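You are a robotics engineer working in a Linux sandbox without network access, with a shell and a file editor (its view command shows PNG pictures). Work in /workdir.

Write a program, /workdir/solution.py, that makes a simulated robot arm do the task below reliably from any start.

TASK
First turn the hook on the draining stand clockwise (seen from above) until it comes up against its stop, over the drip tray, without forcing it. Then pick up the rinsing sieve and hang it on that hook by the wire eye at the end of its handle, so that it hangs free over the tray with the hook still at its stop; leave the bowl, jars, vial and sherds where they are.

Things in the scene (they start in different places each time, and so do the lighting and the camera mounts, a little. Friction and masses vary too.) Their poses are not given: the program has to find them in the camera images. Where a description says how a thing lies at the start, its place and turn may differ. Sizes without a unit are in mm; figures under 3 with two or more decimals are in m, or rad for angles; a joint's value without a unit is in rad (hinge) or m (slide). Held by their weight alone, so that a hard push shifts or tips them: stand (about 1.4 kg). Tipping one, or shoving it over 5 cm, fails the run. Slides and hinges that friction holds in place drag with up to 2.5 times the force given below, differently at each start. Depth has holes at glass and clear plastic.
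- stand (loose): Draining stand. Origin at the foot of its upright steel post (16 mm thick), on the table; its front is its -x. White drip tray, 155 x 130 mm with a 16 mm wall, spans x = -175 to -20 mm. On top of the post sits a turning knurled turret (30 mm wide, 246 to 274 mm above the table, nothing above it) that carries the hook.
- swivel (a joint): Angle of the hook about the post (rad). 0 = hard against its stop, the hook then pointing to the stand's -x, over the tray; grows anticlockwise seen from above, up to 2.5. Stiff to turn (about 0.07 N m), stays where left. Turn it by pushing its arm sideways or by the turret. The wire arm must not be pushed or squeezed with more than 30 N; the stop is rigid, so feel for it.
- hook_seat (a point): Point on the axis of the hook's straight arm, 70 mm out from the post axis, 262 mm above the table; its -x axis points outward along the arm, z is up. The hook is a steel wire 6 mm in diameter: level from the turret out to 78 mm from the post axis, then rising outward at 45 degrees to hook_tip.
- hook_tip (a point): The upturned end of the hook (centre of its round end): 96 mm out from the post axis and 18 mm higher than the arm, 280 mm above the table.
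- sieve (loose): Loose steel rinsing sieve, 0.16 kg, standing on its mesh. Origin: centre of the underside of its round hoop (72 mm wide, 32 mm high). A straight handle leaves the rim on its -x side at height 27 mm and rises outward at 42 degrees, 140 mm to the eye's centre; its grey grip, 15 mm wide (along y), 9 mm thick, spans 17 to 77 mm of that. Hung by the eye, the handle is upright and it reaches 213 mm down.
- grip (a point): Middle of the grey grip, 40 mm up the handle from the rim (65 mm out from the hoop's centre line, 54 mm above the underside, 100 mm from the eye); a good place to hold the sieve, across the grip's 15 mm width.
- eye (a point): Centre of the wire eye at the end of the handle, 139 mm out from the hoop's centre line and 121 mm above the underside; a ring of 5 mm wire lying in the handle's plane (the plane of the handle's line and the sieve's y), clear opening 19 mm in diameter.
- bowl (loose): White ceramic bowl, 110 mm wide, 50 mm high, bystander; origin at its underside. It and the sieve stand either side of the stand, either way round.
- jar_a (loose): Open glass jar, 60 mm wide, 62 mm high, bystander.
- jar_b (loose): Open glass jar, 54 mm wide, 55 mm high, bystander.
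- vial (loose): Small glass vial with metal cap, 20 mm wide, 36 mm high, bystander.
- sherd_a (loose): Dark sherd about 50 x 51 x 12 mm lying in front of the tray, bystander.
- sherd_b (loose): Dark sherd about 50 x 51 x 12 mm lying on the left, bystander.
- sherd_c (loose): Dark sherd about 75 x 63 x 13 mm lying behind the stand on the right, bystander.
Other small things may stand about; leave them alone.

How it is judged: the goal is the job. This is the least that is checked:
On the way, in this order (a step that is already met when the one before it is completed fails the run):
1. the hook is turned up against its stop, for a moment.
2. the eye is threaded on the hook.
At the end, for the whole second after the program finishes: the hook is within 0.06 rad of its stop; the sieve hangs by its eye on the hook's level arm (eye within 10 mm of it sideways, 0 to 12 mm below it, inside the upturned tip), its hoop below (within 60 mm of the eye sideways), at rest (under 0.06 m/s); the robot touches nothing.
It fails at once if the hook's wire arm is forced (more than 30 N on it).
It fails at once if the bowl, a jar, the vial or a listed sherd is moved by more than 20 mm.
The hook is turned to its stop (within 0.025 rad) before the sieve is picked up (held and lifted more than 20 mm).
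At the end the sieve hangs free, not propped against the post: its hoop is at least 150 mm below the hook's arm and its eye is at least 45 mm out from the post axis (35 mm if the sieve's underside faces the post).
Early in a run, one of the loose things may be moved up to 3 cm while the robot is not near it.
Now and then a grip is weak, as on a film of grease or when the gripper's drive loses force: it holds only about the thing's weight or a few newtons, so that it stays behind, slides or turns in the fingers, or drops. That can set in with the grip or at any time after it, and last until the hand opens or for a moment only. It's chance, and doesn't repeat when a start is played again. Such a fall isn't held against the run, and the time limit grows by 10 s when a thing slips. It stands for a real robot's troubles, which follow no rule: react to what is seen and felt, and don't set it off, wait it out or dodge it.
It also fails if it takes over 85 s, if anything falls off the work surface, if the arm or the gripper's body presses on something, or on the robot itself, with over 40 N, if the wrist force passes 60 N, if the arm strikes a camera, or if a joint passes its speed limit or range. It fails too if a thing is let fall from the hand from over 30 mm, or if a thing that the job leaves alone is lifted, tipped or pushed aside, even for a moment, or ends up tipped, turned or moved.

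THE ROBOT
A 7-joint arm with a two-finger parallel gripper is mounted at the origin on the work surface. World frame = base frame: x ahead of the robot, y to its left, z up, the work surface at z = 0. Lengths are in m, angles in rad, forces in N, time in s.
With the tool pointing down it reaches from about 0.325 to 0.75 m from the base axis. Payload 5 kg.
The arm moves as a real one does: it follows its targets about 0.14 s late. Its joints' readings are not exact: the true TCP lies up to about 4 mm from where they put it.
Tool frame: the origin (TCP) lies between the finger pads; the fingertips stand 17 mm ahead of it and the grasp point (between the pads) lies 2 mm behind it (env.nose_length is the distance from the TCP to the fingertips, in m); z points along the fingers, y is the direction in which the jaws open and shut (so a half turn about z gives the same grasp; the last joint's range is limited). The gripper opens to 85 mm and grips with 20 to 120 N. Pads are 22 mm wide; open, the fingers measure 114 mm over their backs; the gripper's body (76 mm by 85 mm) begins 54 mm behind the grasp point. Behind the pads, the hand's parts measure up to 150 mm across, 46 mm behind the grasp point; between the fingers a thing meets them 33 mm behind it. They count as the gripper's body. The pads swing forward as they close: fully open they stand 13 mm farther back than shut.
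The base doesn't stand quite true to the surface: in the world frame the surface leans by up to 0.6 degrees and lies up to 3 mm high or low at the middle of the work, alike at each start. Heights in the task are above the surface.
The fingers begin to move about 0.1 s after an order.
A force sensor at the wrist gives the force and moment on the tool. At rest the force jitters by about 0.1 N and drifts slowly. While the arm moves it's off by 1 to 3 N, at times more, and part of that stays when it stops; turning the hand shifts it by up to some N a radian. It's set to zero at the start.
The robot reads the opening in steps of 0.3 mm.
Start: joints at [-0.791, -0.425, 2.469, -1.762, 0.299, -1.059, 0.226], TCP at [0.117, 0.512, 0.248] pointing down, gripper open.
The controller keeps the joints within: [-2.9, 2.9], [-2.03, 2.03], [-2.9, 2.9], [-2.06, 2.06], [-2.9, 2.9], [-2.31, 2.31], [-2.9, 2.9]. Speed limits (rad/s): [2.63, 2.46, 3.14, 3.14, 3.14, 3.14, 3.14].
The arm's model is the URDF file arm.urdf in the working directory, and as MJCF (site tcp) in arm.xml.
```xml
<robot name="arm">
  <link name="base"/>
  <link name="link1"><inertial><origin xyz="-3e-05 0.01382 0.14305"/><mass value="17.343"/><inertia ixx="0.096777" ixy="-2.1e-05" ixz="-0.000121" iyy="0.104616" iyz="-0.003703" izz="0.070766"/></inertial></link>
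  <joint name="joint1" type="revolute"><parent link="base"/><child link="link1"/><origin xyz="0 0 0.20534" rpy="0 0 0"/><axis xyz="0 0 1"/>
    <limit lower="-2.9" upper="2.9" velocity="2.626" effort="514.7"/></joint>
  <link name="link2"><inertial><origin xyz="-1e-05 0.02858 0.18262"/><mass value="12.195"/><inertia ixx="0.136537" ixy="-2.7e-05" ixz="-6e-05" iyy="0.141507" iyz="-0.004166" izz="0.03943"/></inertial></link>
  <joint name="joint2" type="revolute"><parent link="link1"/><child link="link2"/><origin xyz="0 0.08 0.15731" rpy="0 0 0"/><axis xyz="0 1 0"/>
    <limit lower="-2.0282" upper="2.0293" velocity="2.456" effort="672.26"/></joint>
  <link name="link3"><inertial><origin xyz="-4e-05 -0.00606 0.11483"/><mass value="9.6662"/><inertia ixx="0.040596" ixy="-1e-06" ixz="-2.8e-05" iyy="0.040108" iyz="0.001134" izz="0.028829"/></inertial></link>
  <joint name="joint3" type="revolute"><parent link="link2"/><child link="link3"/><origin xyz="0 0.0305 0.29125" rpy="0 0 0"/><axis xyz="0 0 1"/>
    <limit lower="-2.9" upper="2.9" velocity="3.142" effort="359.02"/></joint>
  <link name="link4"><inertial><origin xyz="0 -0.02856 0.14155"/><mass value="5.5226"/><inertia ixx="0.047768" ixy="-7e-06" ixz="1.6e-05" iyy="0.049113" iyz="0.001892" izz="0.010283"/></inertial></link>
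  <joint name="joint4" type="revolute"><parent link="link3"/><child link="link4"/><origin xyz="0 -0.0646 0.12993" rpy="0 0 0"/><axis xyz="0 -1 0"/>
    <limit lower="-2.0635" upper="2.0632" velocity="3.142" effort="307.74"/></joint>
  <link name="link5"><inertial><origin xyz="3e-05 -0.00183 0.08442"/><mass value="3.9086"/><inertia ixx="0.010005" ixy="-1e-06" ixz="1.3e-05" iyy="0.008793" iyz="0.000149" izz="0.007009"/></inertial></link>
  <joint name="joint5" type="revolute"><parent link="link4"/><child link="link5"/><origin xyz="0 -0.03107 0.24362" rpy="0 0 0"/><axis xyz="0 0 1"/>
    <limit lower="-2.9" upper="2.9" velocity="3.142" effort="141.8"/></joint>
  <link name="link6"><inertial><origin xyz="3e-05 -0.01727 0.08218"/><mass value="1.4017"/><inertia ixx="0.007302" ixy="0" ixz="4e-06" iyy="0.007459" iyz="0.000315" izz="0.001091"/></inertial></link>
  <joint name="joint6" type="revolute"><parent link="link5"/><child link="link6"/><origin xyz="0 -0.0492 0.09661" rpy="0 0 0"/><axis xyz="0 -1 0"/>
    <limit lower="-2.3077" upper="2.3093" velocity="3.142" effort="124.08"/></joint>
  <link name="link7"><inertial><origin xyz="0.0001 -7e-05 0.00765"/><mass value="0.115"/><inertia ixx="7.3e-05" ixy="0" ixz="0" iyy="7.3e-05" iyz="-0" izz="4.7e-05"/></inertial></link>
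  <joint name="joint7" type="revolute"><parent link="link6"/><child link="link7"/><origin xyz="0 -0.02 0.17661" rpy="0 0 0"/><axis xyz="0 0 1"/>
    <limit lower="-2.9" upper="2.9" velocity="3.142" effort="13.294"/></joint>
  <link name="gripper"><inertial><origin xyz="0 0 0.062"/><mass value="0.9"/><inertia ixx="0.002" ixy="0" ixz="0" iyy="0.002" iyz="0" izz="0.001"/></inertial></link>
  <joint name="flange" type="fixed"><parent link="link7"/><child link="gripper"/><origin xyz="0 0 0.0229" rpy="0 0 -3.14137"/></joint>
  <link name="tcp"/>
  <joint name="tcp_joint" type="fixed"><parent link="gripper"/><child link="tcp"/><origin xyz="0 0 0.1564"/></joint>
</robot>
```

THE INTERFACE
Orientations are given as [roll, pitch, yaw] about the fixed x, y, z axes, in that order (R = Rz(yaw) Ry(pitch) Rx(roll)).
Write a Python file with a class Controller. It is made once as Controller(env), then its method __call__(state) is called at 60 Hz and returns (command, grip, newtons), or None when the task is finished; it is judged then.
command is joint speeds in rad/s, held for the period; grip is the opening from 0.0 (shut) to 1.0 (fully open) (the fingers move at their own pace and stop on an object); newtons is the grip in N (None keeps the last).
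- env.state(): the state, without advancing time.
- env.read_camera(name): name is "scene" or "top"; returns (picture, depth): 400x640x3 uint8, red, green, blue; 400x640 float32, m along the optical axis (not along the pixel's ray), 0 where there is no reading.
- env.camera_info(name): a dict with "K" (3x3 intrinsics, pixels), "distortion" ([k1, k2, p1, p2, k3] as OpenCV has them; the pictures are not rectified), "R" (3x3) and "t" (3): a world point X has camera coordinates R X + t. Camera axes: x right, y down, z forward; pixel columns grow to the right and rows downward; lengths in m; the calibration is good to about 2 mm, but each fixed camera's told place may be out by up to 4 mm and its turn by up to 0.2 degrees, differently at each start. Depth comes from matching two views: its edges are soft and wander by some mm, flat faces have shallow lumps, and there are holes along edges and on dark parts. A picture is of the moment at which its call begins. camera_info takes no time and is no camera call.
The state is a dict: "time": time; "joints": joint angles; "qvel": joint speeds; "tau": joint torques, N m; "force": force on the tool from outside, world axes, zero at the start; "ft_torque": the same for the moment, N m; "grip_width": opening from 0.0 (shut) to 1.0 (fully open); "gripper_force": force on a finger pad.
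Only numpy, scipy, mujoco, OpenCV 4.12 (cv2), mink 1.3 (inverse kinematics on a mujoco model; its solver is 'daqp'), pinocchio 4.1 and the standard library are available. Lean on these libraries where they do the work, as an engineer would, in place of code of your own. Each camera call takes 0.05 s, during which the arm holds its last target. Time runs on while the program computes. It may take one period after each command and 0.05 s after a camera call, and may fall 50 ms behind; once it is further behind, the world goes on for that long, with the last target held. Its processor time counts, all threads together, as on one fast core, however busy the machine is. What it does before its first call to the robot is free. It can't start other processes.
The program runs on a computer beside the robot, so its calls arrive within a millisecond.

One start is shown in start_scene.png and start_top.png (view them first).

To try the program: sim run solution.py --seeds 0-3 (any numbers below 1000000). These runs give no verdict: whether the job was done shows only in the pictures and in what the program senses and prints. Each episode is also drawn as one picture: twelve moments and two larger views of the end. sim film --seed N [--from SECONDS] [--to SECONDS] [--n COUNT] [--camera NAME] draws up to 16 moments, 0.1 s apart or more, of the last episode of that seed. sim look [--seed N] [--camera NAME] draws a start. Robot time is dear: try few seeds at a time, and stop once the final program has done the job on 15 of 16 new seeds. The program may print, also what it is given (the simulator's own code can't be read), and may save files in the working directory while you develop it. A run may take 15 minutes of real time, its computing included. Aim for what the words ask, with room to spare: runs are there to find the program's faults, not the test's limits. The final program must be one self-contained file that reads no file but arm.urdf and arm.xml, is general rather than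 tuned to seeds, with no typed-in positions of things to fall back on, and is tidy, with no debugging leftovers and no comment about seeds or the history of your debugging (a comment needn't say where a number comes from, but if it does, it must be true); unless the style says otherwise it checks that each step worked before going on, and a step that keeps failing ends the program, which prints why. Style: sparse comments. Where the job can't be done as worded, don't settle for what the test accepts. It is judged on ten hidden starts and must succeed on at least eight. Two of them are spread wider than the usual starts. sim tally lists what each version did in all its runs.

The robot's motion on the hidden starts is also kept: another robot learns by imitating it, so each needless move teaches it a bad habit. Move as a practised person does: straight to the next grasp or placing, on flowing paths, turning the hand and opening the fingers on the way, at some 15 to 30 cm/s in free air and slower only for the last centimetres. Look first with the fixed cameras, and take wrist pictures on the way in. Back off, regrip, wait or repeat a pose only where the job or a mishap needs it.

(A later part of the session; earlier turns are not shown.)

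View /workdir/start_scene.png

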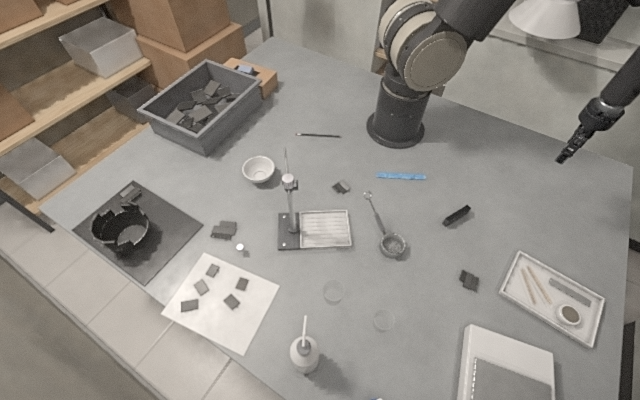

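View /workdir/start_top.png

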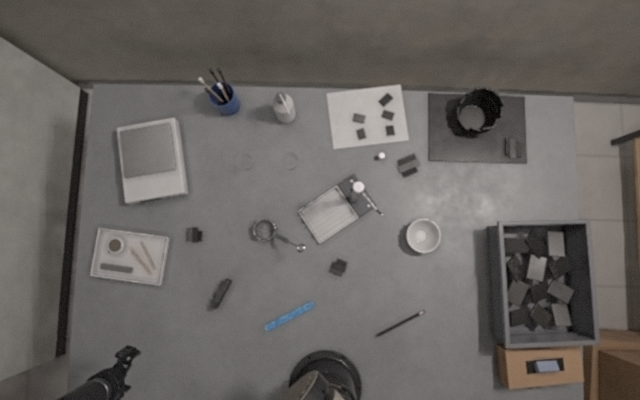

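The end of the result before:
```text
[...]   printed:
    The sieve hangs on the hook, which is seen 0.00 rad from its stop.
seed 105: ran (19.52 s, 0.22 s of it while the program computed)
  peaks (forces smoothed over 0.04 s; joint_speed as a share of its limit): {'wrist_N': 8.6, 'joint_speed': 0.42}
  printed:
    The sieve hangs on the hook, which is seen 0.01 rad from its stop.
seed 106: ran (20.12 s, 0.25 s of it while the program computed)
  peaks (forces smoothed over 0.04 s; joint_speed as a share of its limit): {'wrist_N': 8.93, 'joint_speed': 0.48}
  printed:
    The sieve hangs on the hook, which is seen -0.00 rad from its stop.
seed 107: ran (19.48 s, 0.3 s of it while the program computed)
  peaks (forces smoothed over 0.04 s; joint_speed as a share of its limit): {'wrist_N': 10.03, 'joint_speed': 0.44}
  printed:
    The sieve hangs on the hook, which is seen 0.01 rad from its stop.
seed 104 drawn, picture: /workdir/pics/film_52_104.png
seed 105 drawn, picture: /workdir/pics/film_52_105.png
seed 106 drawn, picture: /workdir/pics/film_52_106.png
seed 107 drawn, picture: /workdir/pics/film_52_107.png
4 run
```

```bash
cd /workdir && sim run solution.py --seeds 108-111; cat > ends.py <<'E'
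import cv2,sys,glob,numpy as np
rows=[]
for s in sys.argv[1:]:
    f=max(glob.glob(f'pics/film_*_{s}.png'),key=lambda f:int(f.split('_')[1])); im=cv2.imread(f)
    a=cv2.resize(im[20:225,20:300],None,fx=300/205,fy=300/205)[:300,:400]
    r=np.hstack([a,im[760:1060,130:450],im[790:1090,690:1110]]).copy(); cv2.putText(r,s,(5,25),0,0.9,(0,255,255),2); rows.append(r)
cv2.imwrite('pics/ends.png',np.vstack(rows))
E
python ends.py 104 105 106 107
```

View /workdir/pics/ends.png

```text
seed 108: ran (18.82 s, 0.34 s of it while the program computed)
  peaks (forces smoothed over 0.04 s; joint_speed as a share of its limit): {'wrist_N': 6.28, 'joint_speed': 0.44}
  printed:
    The sieve hangs on the hook, which is seen 0.03 rad from its stop.
seed 109: ran (18.98 s, 0.2 s of it while the program computed)
  peaks (forces smoothed over 0.04 s; joint_speed as a share of its limit): {'wrist_N': 10.0, 'joint_speed': 0.4}
  printed:
    The sieve hangs on the hook, which is seen 0.01 rad from its stop.
seed 110: ran (18.57 s, 0.32 s of it while the program computed)
  peaks (forces smoothed over 0.04 s; joint_speed as a share of its limit): {'wrist_N': 8.29, 'joint_speed': 0.42}
  printed:
    The sieve hangs on the hook, which is seen -0.03 rad from its stop.
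seed 111: ran (20.11 s, 0.21 s of it while the program computed)
  peaks (forces smoothed over 0.04 s; joint_speed as a share of its limit): {'wrist_N': 10.26, 'joint_speed': 0.5}
  printed:
    The sieve hangs on the hook, which is seen -0.02 rad from its stop.
seed 108 drawn, picture: /workdir/pics/film_56_108.png
seed 109 drawn, picture: /workdir/pics/film_56_109.png
seed 110 drawn, picture: /workdir/pics/film_56_110.png
seed 111 drawn, picture: /workdir/pics/film_56_111.png
4 run
```

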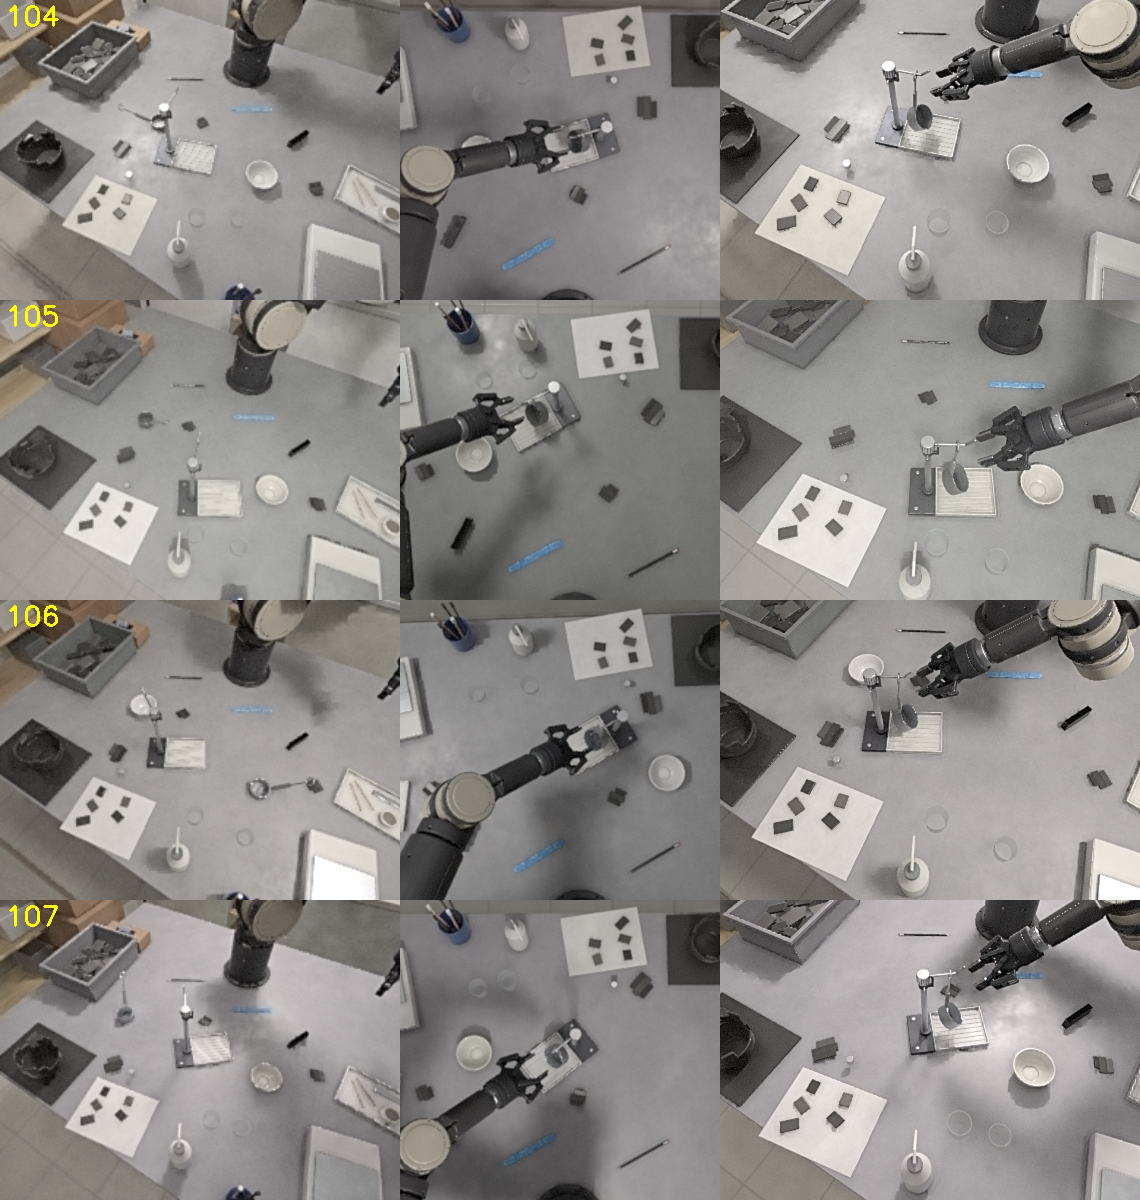

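```bash
cd /workdir && sim run solution.py --seeds 112-115; python ends.py 108 109 110 111
```

View /workdir/pics/ends.png

```text
seed 112: ran (18.82 s, 0.23 s of it while the program computed)
  peaks (forces smoothed over 0.04 s; joint_speed as a share of its limit): {'wrist_N': 6.92, 'joint_speed': 0.45}
  printed:
    The sieve hangs on the hook, which is seen 0.01 rad from its stop.
seed 113: ran (18.66 s, 0.29 s of it while the program computed)
  peaks (forces smoothed over 0.04 s; joint_speed as a share of its limit): {'wrist_N': 11.52, 'joint_speed': 0.42}
  printed:
    The sieve hangs on the hook, which is seen -0.01 rad from its stop.
seed 114: ran (18.01 s, 0.26 s of it while the program computed)
  peaks (forces smoothed over 0.04 s; joint_speed as a share of its limit): {'wrist_N': 11.29, 'joint_speed': 0.41}
  printed:
    The sieve hangs on the hook, which is seen 0.02 rad from its stop.
seed 115: ran (19.32 s, 0.29 s of it while the program computed)
  peaks (forces smoothed over 0.04 s; joint_speed as a share of its limit): {'wrist_N': 13.35, 'joint_speed': 0.39}
  printed:
    The sieve hangs on the hook, which is seen 0.01 rad from its stop.
seed 112 drawn, picture: /workdir/pics/film_60_112.png
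seed 113 drawn, picture: /workdir/pics/film_60_113.png
seed 114 drawn, picture: /workdir/pics/film_60_114.png
seed 115 drawn, picture: /workdir/pics/film_60_115.png
4 run
```

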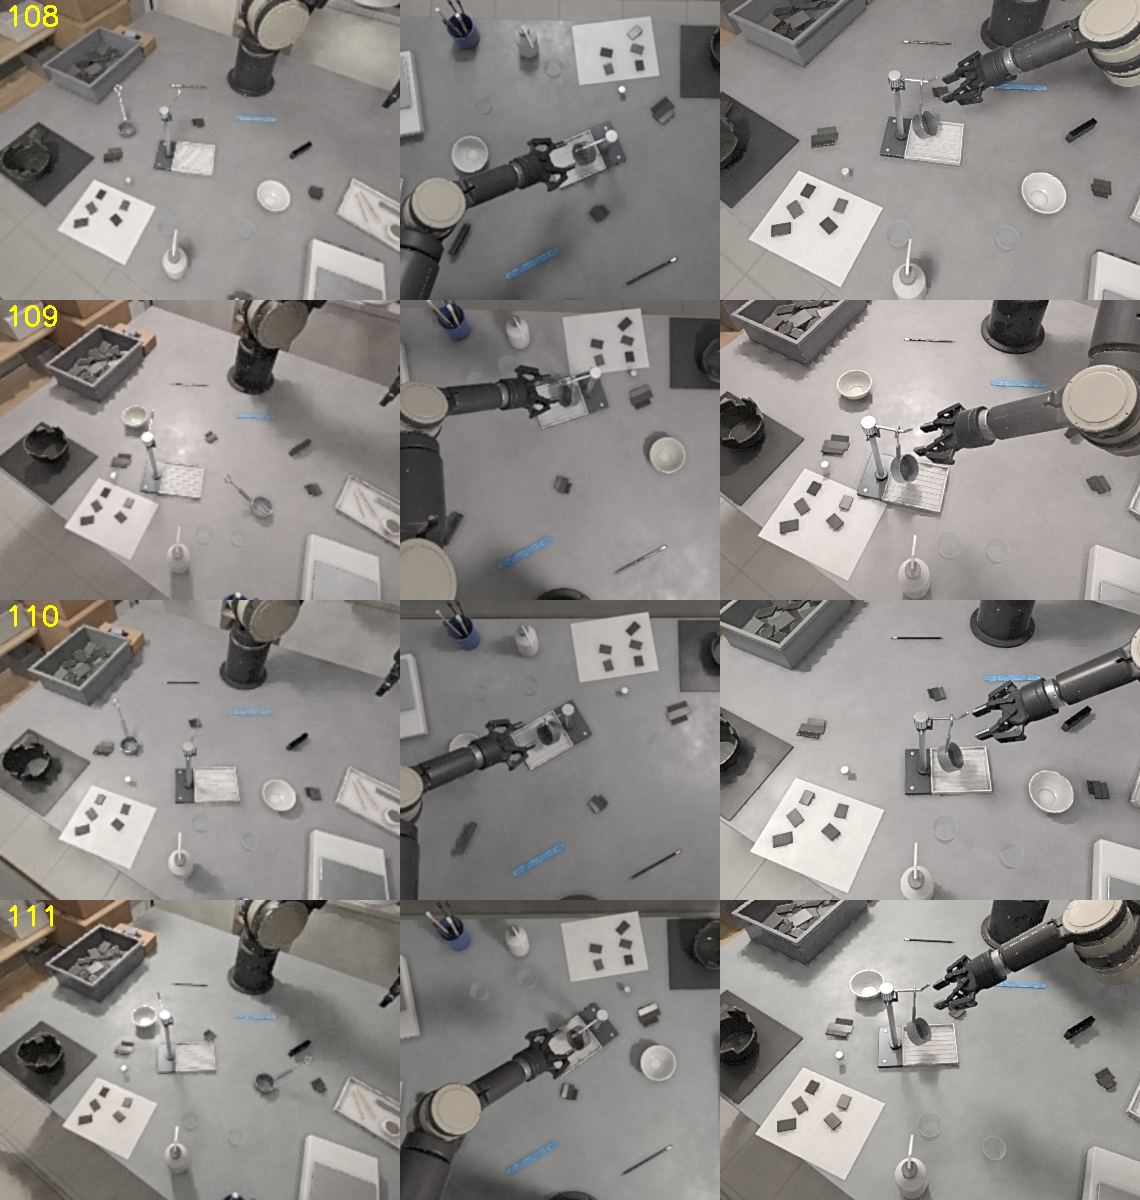

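```bash
cd /workdir && python ends.py 112 113 114 115; cp pics/ends.png pics/ends_a.png; sim run solution.py --seeds 116-119; python ends.py 116 117 118 119; sim tally | tail -8
```

View /workdir/pics/ends_a.png

View /workdir/pics/ends.png

```text
seed 116: ran (23.53 s, 0.35 s of it while the program computed)
  peaks (forces smoothed over 0.04 s; joint_speed as a share of its limit): {'wrist_N': 15.88, 'joint_speed': 0.58}
  printed:
    The hook is not seen at its stop; pushing it again.
    The sieve hangs on the hook, which is seen 0.03 rad from its stop.
seed 117: ran (22.96 s, 0.46 s of it while the program computed)
  peaks (forces smoothed over 0.04 s; joint_speed as a share of its limit): {'wrist_N': 16.1, 'joint_speed': 0.42}
  printed:
    The sieve is not on the hook; looking for it on the table.
    The sieve hangs on the hook, which is seen 0.02 rad from its stop.
seed 118: ran (22.92 s, 0.43 s of it while the program computed)
  peaks (forces smoothed over 0.04 s; joint_speed as a share of its limit): {'wrist_N': 12.24, 'joint_speed': 0.37}
  printed:
    The sieve is not on the hook; looking for it on the table.
    The sieve hangs on the hook, which is seen 0.02 rad from its stop.
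seed 119: ran (18.48 s, 0.25 s of it while the program computed)
  peaks (forces smoothed over 0.04 s; joint_speed as a share of its limit): {'wrist_N': 14.86, 'joint_speed': 0.46}
  printed:
    The sieve hangs on the hook, which is seen -0.01 rad from its stop.
seed 116 drawn, picture: /workdir/pics/film_64_116.png
seed 117 drawn, picture: /workdir/pics/film_64_117.png
seed 118 drawn, picture: /workdir/pics/film_64_118.png
seed 119 drawn, picture: /workdir/pics/film_64_119.png
4 run
version 14, d5.py: 1 runs, on seeds 15; peak wrist force 10 N, highest fall 97 mm, largest shift of a thing to be left alone 0 mm
version 15, d5.py: 1 runs, on seeds 16; peak wrist force 12 N, highest fall 0 mm, largest shift of a thing to be left alone 0 mm
version 16, d6.py: 1 runs, on seeds 17; peak wrist force 24 N, highest fall 0 mm, largest shift of a thing to be left alone 0 mm
version 17, d6.py: 1 runs, on seeds 18; peak wrist force 7 N, highest fall 0 mm, largest shift of a thing to be left alone 0 mm
version 18, solution.py: 4 runs, on seeds 100-103; peak wrist force 16 N, highest fall 7 mm, largest shift of a thing to be left alone 0 mm
version 19, dev.py: 1 runs, on seeds 103; peak wrist force 9 N, highest fall 0 mm, largest shift of a thing to be left alone 0 mm
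version 20, d7.py: 1 runs, on seeds 103; peak wrist force 20 N, highest fall 61 mm, largest shift of a thing to be left alone 0 mm
version 21, solution.py as it stands: 16 runs, on seeds 104-119; peak wrist force 16 N, highest fall 3 mm, largest shift of a thing to be left alone 0 mm
```

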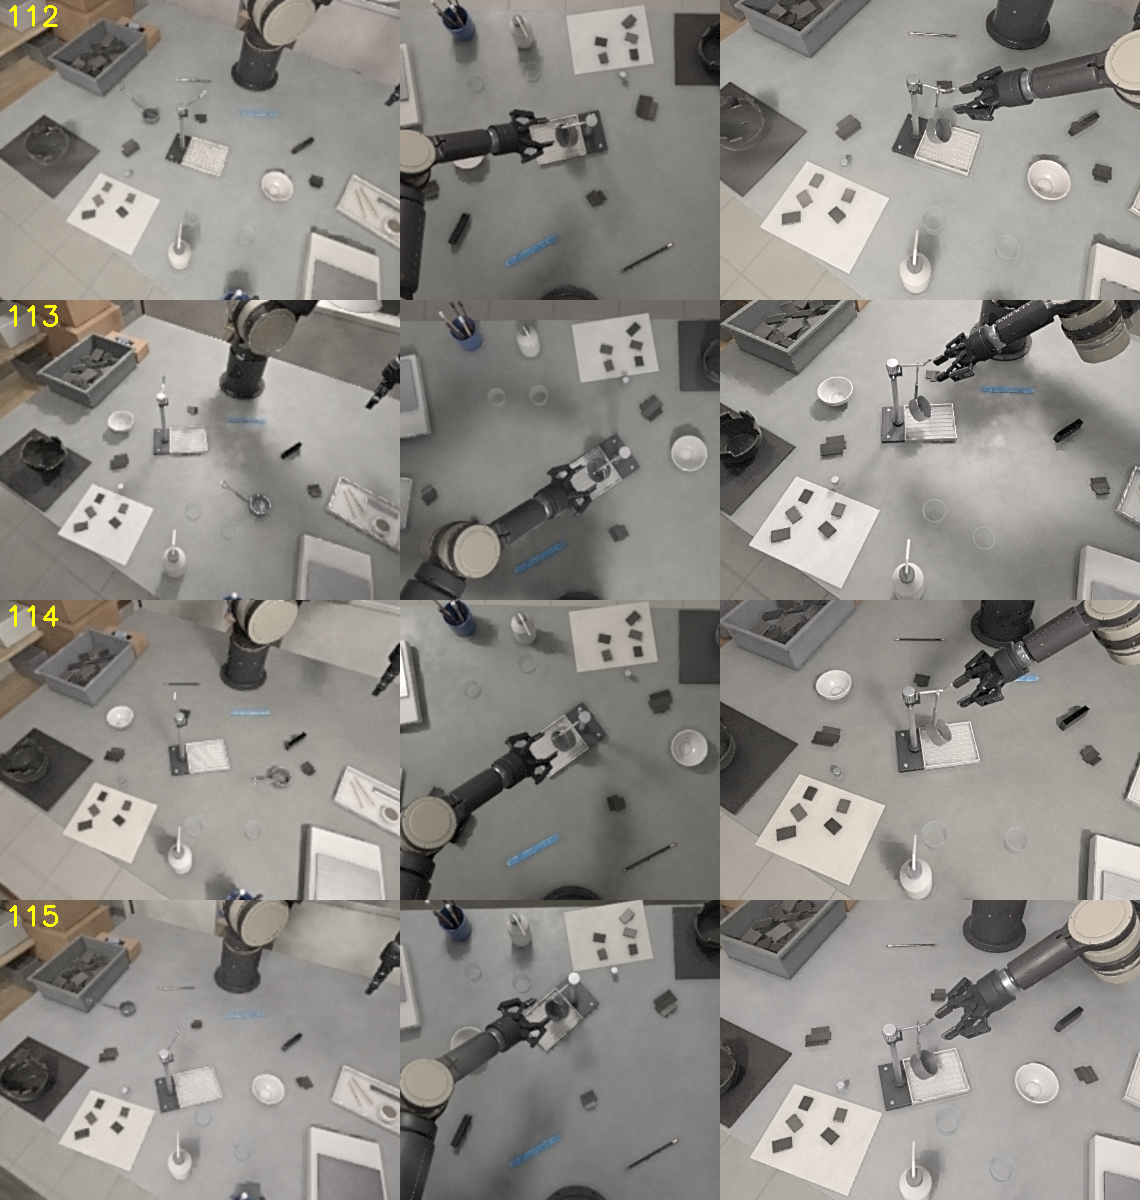

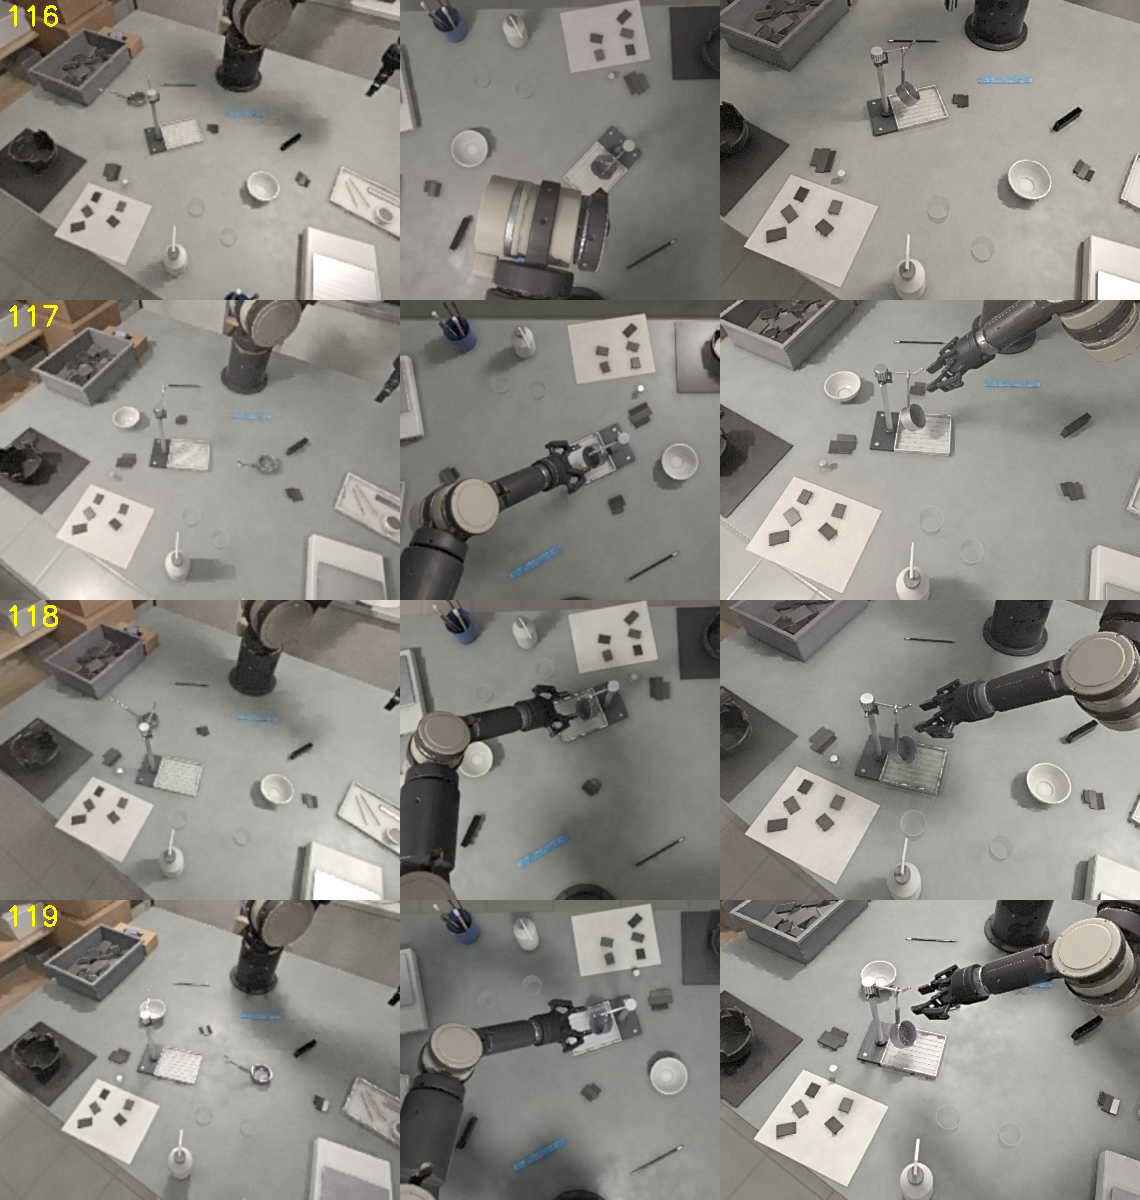

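```bash
cd /workdir && sim film --seed 117 --from 9 --to 15 --n 16; sim film --seed 118 --from 9 --to 15 --n 16; ls -t pics/part* | head -2; python - <<'E'
import cv2,glob,numpy as np
out=[]
for s,(y,x) in (('117',(70,150)),('118',(45,70))):
    im=cv2.imread(glob.glob(f'pics/part_*_{s}.png')[0])
    t=[cv2.resize(im[r*225+y:r*225+y+90,c*300+x:c*300+x+90],None,fx=2.2,fy=2.2,interpolation=cv2.INTER_CUBIC) for r in range(4) for c in range(4)]
    out+= [np.hstack(t[:8]),np.hstack(t[8:])]
cv2.imwrite('pics/z.png',np.vstack(out))
E
sim tally | head -14; grep -n "#" solution.py
```

View /workdir/pics/z.png

View /workdir/pics/film_64_116.png

```text
picture: /workdir/pics/part_6_117.png
picture: /workdir/pics/part_7_118.png
pics/part_7_118.png
pics/part_6_117.png
versions 1-9: 34 runs
version 10, d2.py: 1 runs, on seeds 12; peak wrist force 11 N, highest fall 106 mm, largest shift of a thing to be left alone 0 mm
version 11, d3.py: 1 runs, on seeds 13; peak wrist force 13 N, highest fall 76 mm, largest shift of a thing to be left alone 0 mm
version 12, d4.py: 1 runs, on seeds 14; peak wrist force 8 N, highest fall 5 mm, largest shift of a thing to be left alone 0 mm
version 13, d3.py: 1 runs, on seeds 13; peak wrist force 13 N, highest fall 92 mm, largest shift of a thing to be left alone 0 mm
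version 14, d5.py: 1 runs, on seeds 15; peak wrist force 10 N, highest fall 97 mm, largest shift of a thing to be left alone 0 mm
version 15, d5.py: 1 runs, on seeds 16; peak wrist force 12 N, highest fall 0 mm, largest shift of a thing to be left alone 0 mm
version 16, d6.py: 1 runs, on seeds 17; peak wrist force 24 N, highest fall 0 mm, largest shift of a thing to be left alone 0 mm
version 17, d6.py: 1 runs, on seeds 18; peak wrist force 7 N, highest fall 0 mm, largest shift of a thing to be left alone 0 mm
version 18, solution.py: 4 runs, on seeds 100-103; peak wrist force 16 N, highest fall 7 mm, largest shift of a thing to be left alone 0 mm
version 19, dev.py: 1 runs, on seeds 103; peak wrist force 9 N, highest fall 0 mm, largest shift of a thing to be left alone 0 mm
version 20, d7.py: 1 runs, on seeds 103; peak wrist force 20 N, highest fall 61 mm, largest shift of a thing to be left alone 0 mm
version 21, solution.py as it stands: 16 runs, on seeds 104-119; peak wrist force 16 N, highest fall 3 mm, largest shift of a thing to be left alone 0 mm
24:# Sieve frame: origin at the grip point, x along the handle to the eye, z to the hoop's open side.
33:# Shoulder forward and elbow out to the left: this posture reaches close to the base.
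37:NUDGE = 0.036  # how far from its last place a thing is looked for
41:# The eye's way onto the hook: distance from the post, height, and how far the handle has come upright.
52:# ---------------------------------------------------------------- geometry
127:    heading: float  # from the post over the tray: where the hook points at its stop
149:# ---------------------------------------------------------------- shapes
150:# An edge is an array of points and, for its direction, an array of points a little farther on.
193:ON_HANDLE = HANDLE_PATTERN[:, 1] == 0  # the other points lie in the air beside it
201:# ---------------------------------------------------------------- vision
219:        self.shift = np.zeros(2)  # pixels; brings the cameras into agreement at the hook
247:        # Wires show in the depth mostly as holes.
497:# ---------------------------------------------------------------- arm
503:        self.model.jnt_range[6] = [-20, 20]  # the last joint's turn is chosen after solving
616:# ---------------------------------------------------------------- the job
648:    # ------------------------------------------------------------ senses
698:    # ------------------------------------------------------------ moves
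744:    # ------------------------------------------------------------ plans
753:        # Far from the base the hand leans outward, which keeps the elbow bent.
815:    # ------------------------------------------------------------ steps
989:        # The offset may lie in the grasp or in the arm's readings: half of it is laid to each.
1075:        # The sieve may have been moved meanwhile.
1085:            # From above, a hanging sieve is easily mistaken for the hook.
```

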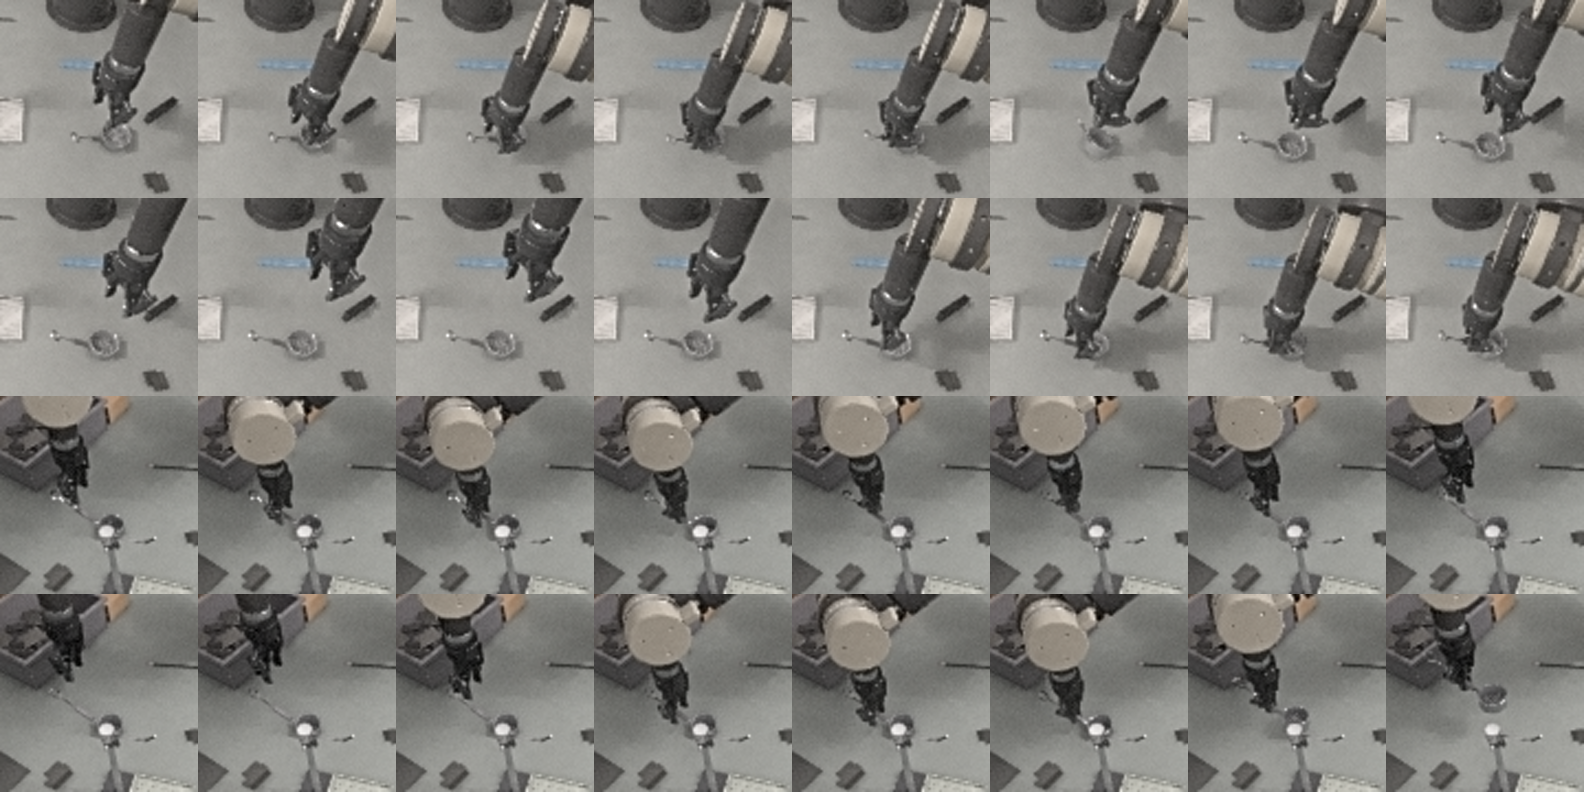

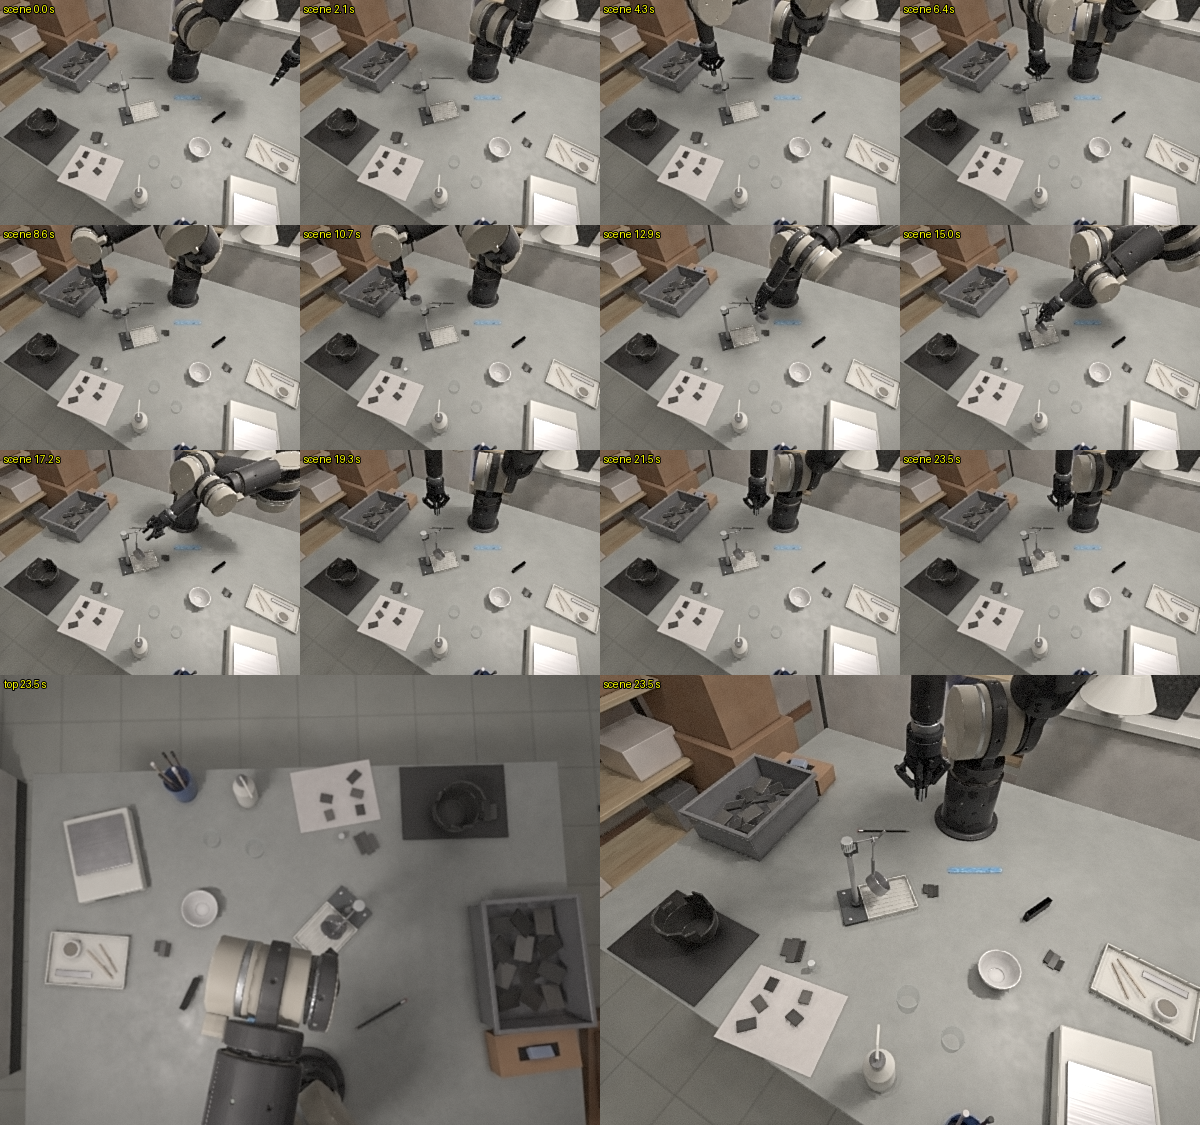

